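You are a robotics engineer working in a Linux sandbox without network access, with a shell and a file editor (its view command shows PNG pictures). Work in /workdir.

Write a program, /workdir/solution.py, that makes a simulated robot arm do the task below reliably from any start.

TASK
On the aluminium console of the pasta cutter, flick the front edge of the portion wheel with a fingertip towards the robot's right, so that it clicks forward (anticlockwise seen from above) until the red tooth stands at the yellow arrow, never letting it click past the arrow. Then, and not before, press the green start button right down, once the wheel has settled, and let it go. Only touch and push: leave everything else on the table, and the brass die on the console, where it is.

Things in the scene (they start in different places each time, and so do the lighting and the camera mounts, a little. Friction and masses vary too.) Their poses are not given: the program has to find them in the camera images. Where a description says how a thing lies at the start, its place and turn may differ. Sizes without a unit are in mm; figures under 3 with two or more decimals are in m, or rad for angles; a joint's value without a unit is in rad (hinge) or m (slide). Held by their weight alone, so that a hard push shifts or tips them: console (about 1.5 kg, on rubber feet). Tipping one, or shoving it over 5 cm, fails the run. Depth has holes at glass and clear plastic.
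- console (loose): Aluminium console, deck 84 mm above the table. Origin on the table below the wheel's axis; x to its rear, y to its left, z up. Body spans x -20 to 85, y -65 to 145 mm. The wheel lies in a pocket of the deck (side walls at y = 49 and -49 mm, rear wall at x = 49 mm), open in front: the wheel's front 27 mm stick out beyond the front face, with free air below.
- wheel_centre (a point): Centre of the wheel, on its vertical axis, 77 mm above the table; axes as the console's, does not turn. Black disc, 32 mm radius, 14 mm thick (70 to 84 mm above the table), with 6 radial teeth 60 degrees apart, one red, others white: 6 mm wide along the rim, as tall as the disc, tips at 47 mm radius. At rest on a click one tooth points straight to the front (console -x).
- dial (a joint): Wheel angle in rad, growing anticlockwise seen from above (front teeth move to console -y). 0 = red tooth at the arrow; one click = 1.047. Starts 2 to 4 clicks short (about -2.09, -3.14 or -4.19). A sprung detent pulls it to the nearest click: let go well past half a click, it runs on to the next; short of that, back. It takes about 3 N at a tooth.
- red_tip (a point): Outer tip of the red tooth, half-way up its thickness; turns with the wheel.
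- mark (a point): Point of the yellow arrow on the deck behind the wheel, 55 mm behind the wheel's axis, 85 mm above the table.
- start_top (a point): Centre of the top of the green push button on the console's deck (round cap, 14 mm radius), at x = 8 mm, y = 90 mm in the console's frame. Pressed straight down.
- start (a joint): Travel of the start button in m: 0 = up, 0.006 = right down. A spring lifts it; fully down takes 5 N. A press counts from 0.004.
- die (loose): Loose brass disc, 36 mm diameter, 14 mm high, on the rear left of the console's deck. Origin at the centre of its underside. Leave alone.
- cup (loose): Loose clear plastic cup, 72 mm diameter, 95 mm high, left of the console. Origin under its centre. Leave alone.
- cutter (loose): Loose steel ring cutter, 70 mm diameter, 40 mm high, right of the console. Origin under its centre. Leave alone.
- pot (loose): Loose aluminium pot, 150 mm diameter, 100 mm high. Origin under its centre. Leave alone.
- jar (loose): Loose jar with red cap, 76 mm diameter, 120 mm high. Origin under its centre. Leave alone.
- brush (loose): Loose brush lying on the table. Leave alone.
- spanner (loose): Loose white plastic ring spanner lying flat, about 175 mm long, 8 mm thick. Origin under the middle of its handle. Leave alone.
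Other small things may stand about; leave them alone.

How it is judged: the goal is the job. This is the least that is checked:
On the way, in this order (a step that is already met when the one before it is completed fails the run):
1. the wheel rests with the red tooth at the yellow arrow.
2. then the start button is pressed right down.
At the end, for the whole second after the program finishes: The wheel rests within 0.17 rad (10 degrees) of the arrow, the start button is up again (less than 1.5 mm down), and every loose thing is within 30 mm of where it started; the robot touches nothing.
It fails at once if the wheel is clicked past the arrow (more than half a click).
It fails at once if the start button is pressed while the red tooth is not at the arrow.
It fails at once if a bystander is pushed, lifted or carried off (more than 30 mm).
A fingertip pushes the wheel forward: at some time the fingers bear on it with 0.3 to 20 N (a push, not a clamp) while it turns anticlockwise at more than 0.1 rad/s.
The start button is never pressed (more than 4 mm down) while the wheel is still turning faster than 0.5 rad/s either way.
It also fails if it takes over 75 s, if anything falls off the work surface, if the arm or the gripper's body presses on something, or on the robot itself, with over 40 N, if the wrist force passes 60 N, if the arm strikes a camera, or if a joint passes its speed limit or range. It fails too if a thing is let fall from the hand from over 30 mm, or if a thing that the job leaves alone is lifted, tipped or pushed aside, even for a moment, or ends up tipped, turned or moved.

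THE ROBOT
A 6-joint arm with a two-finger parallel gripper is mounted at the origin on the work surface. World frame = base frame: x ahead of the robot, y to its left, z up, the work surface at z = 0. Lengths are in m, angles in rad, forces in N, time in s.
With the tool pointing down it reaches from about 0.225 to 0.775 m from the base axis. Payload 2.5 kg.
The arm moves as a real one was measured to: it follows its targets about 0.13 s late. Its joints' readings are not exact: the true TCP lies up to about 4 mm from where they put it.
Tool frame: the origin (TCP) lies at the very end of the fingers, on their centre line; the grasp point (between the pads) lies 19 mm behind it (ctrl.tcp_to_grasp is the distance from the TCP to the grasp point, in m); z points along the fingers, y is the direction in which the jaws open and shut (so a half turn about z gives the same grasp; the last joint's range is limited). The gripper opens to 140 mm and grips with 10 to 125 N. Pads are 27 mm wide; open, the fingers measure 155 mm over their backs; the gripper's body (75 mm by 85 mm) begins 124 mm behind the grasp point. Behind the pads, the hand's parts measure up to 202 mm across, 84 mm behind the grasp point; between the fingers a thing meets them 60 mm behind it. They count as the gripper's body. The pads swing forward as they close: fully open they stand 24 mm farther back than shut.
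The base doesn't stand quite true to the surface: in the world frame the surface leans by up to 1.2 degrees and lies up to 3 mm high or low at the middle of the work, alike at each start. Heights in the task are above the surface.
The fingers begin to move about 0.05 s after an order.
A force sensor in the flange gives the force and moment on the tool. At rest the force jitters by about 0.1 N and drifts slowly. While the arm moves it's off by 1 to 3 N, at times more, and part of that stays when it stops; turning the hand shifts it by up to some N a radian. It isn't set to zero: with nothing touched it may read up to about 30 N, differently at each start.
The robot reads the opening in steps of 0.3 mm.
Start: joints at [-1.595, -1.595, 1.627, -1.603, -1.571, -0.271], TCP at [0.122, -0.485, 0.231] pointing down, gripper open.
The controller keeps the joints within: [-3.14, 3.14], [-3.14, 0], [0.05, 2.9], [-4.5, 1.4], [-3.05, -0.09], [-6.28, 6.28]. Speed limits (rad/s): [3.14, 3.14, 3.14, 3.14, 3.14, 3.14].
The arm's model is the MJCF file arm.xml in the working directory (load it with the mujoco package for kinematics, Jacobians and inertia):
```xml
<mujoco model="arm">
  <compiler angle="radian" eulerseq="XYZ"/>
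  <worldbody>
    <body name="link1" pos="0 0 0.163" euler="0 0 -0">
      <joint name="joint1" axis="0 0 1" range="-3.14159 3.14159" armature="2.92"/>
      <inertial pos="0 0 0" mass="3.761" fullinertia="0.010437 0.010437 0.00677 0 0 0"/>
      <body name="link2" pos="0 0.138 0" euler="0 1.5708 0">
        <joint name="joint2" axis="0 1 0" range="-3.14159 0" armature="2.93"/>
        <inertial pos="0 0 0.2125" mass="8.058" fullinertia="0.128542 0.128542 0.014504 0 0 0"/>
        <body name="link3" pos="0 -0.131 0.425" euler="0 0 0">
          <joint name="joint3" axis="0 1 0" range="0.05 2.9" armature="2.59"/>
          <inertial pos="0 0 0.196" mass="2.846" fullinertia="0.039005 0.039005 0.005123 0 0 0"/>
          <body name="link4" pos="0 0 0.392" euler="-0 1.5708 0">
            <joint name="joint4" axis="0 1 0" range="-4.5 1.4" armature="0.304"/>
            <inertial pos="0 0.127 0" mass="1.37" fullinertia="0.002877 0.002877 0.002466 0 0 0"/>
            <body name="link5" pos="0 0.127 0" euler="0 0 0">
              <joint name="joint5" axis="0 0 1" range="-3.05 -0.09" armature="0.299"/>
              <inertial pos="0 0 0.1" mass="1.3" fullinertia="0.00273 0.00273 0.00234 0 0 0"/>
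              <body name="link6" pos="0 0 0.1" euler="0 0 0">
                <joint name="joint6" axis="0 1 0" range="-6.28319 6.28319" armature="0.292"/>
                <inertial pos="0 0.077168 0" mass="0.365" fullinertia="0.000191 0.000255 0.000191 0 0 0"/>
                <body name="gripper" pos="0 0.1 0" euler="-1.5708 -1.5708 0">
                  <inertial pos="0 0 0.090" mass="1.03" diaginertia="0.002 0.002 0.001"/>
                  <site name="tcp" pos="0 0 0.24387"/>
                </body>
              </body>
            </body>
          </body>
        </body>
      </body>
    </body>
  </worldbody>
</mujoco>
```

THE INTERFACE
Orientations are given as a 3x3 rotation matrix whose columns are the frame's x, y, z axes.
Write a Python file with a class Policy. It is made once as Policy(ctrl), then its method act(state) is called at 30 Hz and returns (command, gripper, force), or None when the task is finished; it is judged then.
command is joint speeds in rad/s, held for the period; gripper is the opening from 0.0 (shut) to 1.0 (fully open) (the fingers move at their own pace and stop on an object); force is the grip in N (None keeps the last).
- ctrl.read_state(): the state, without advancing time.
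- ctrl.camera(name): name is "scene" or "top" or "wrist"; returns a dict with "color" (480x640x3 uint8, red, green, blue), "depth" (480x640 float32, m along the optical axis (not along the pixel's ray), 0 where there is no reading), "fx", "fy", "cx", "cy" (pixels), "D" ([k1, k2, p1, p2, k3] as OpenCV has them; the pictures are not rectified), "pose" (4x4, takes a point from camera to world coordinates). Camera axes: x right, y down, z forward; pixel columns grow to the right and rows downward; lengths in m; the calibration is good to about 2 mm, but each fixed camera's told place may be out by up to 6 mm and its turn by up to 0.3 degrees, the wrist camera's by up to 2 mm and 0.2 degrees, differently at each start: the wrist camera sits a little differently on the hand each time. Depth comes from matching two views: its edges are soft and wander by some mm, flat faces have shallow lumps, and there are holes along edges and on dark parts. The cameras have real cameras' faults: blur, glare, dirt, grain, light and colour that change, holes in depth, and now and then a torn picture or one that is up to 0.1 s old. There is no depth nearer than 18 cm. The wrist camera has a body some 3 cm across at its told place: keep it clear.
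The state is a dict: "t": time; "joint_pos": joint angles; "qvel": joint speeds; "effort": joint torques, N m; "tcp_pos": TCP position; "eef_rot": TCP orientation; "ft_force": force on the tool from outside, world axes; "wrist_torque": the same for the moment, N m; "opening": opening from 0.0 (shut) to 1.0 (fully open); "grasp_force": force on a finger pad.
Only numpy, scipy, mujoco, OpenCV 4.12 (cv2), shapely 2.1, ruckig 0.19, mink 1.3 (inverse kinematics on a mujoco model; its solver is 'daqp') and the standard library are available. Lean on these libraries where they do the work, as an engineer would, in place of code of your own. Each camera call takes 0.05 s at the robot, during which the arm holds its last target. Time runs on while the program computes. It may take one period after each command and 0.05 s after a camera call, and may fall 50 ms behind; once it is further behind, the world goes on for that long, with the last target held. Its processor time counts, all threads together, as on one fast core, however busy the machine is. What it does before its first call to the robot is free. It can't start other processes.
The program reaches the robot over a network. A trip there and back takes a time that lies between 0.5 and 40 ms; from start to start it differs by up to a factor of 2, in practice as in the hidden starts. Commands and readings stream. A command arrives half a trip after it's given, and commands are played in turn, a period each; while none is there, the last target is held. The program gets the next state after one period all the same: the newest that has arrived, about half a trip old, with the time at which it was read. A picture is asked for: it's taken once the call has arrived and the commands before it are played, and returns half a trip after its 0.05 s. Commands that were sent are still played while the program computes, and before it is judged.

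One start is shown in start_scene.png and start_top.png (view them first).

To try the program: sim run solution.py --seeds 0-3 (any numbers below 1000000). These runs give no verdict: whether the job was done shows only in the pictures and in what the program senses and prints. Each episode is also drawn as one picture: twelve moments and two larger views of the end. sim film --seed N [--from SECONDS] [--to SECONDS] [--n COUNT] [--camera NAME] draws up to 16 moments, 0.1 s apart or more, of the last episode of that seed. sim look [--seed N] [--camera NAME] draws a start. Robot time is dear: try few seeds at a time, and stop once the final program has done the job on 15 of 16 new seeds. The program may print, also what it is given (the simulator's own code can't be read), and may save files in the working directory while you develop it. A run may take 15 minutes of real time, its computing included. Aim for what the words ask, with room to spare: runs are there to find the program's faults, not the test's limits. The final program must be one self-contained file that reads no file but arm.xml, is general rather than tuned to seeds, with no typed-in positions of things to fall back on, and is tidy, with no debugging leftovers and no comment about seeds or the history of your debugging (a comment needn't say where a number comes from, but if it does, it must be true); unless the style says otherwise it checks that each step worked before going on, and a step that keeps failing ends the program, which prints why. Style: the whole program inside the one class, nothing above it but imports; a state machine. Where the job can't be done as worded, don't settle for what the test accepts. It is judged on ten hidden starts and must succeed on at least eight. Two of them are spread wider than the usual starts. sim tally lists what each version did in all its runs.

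View /workdir/start_scene.png

View /workdir/start_top.png

```bash
cd /workdir; ls -la; sim --help; nproc; python -V
```

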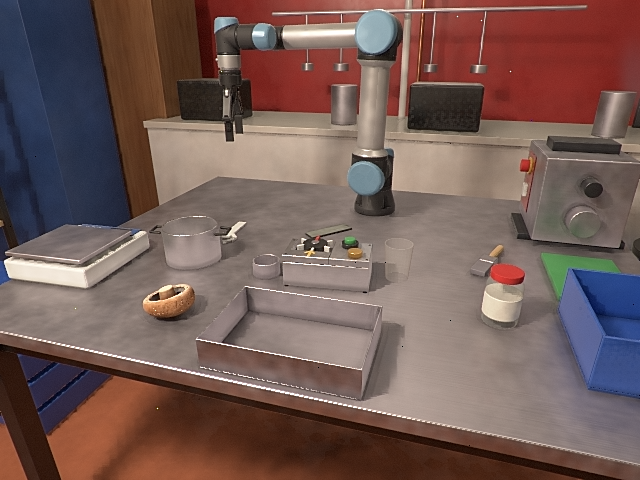

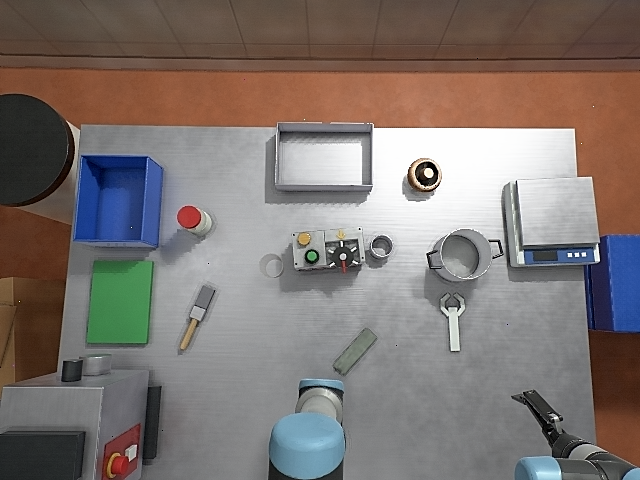

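```text
total 812
drwxr-xr-x  3 agent agent   4096 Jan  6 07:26 .
drwxr-xr-x 23 root  root    4096 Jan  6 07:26 ..
-rw-r--r--  1 agent agent   1910 Jan  1  1970 arm.xml
drwxr-xr-x  2 agent agent   4096 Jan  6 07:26 pics
-rw-r--r--  1 agent agent 409520 Jan  1  1970 start_scene.png
-rw-r--r--  1 agent agent 401608 Jan  1  1970 start_top.png
usage: sim [-h] {run,look,film,tally} ...

positional arguments:
  {run,look,film,tally}

options:
  -h, --help            show this help message and exit
4
Python 3.13.15
```

```bash
cd /workdir; sim run --help; sim look --help; sim film --help; ls pics; sim look --seed 1 --camera wrist; sim look --seed 1 --camera top;  sim look --seed 2 --camera top
```

```text
usage: sim run [-h] [--seeds SEEDS] [--film] program

positional arguments:
  program

options:
  -h, --help     show this help message and exit
  --seeds SEEDS
  --film
usage: sim look [-h] [--seed SEED] [--camera CAMERA]

options:
  -h, --help       show this help message and exit
  --seed SEED
  --camera CAMERA
usage: sim film [-h] [--seed SEED] [--from START] [--to STOP] [--n N]
                [--camera CAMERA]

options:
  -h, --help       show this help message and exit
  --seed SEED
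  --from START
  --to STOP
  --n N
  --camera CAMERA
picture: /workdir/pics/look_1.png
picture: /workdir/pics/look_2.png
picture: /workdir/pics/look_3.png
```

View /workdir/pics/look_1.png

View /workdir/pics/look_2.png

View /workdir/pics/look_3.png

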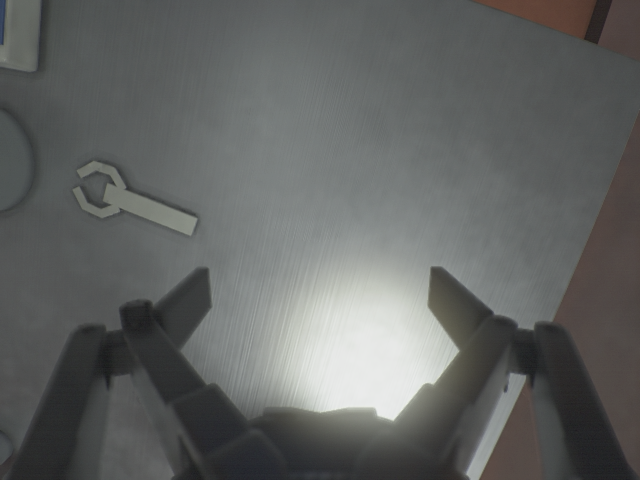

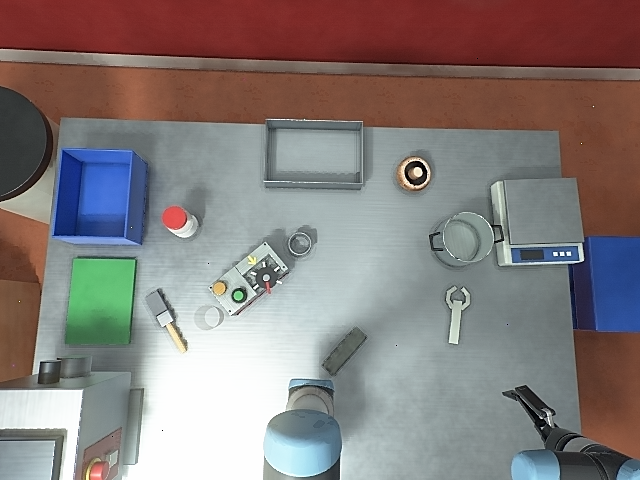

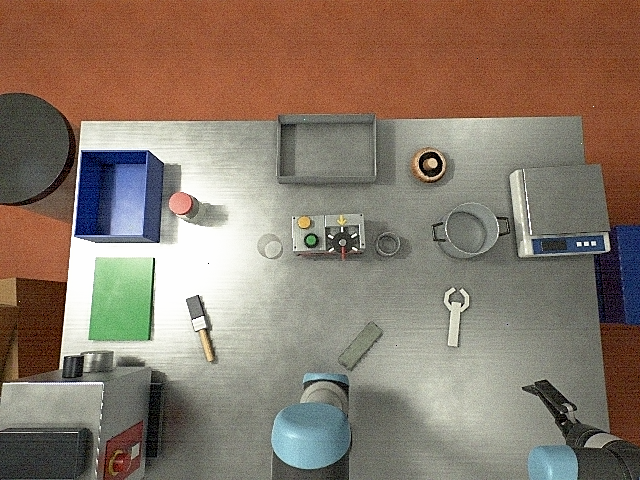

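```bash
cd /workdir; ls . pics; sim tally; for s in 3 4 5 6 7 8 9 10 11 12 13 14; do sim look --seed $s --camera top; done > /tmp/l.txt; cat /tmp/l.txt
python - <<E
import cv2,numpy as np
f=[l.split()[-1] for l in open('/tmp/l.txt')]
im=[cv2.imread(x)[120:400,130:530] for x in f]
cv2.imwrite('/tmp/m.png',np.vstack([np.hstack(im[i:i+4]) for i in (0,4,8)]))
E
```

View /tmp/m.png

```text
.:
arm.xml
pics
start_scene.png
start_top.png

pics:
look_1.png
look_2.png
look_3.png
no runs yet
picture: /workdir/pics/look_4.png
picture: /workdir/pics/look_5.png
picture: /workdir/pics/look_6.png
picture: /workdir/pics/look_7.png
picture: /workdir/pics/look_8.png
picture: /workdir/pics/look_9.png
picture: /workdir/pics/look_10.png
picture: /workdir/pics/look_11.png
picture: /workdir/pics/look_12.png
picture: /workdir/pics/look_13.png
picture: /workdir/pics/look_14.png
picture: /workdir/pics/look_15.png
```

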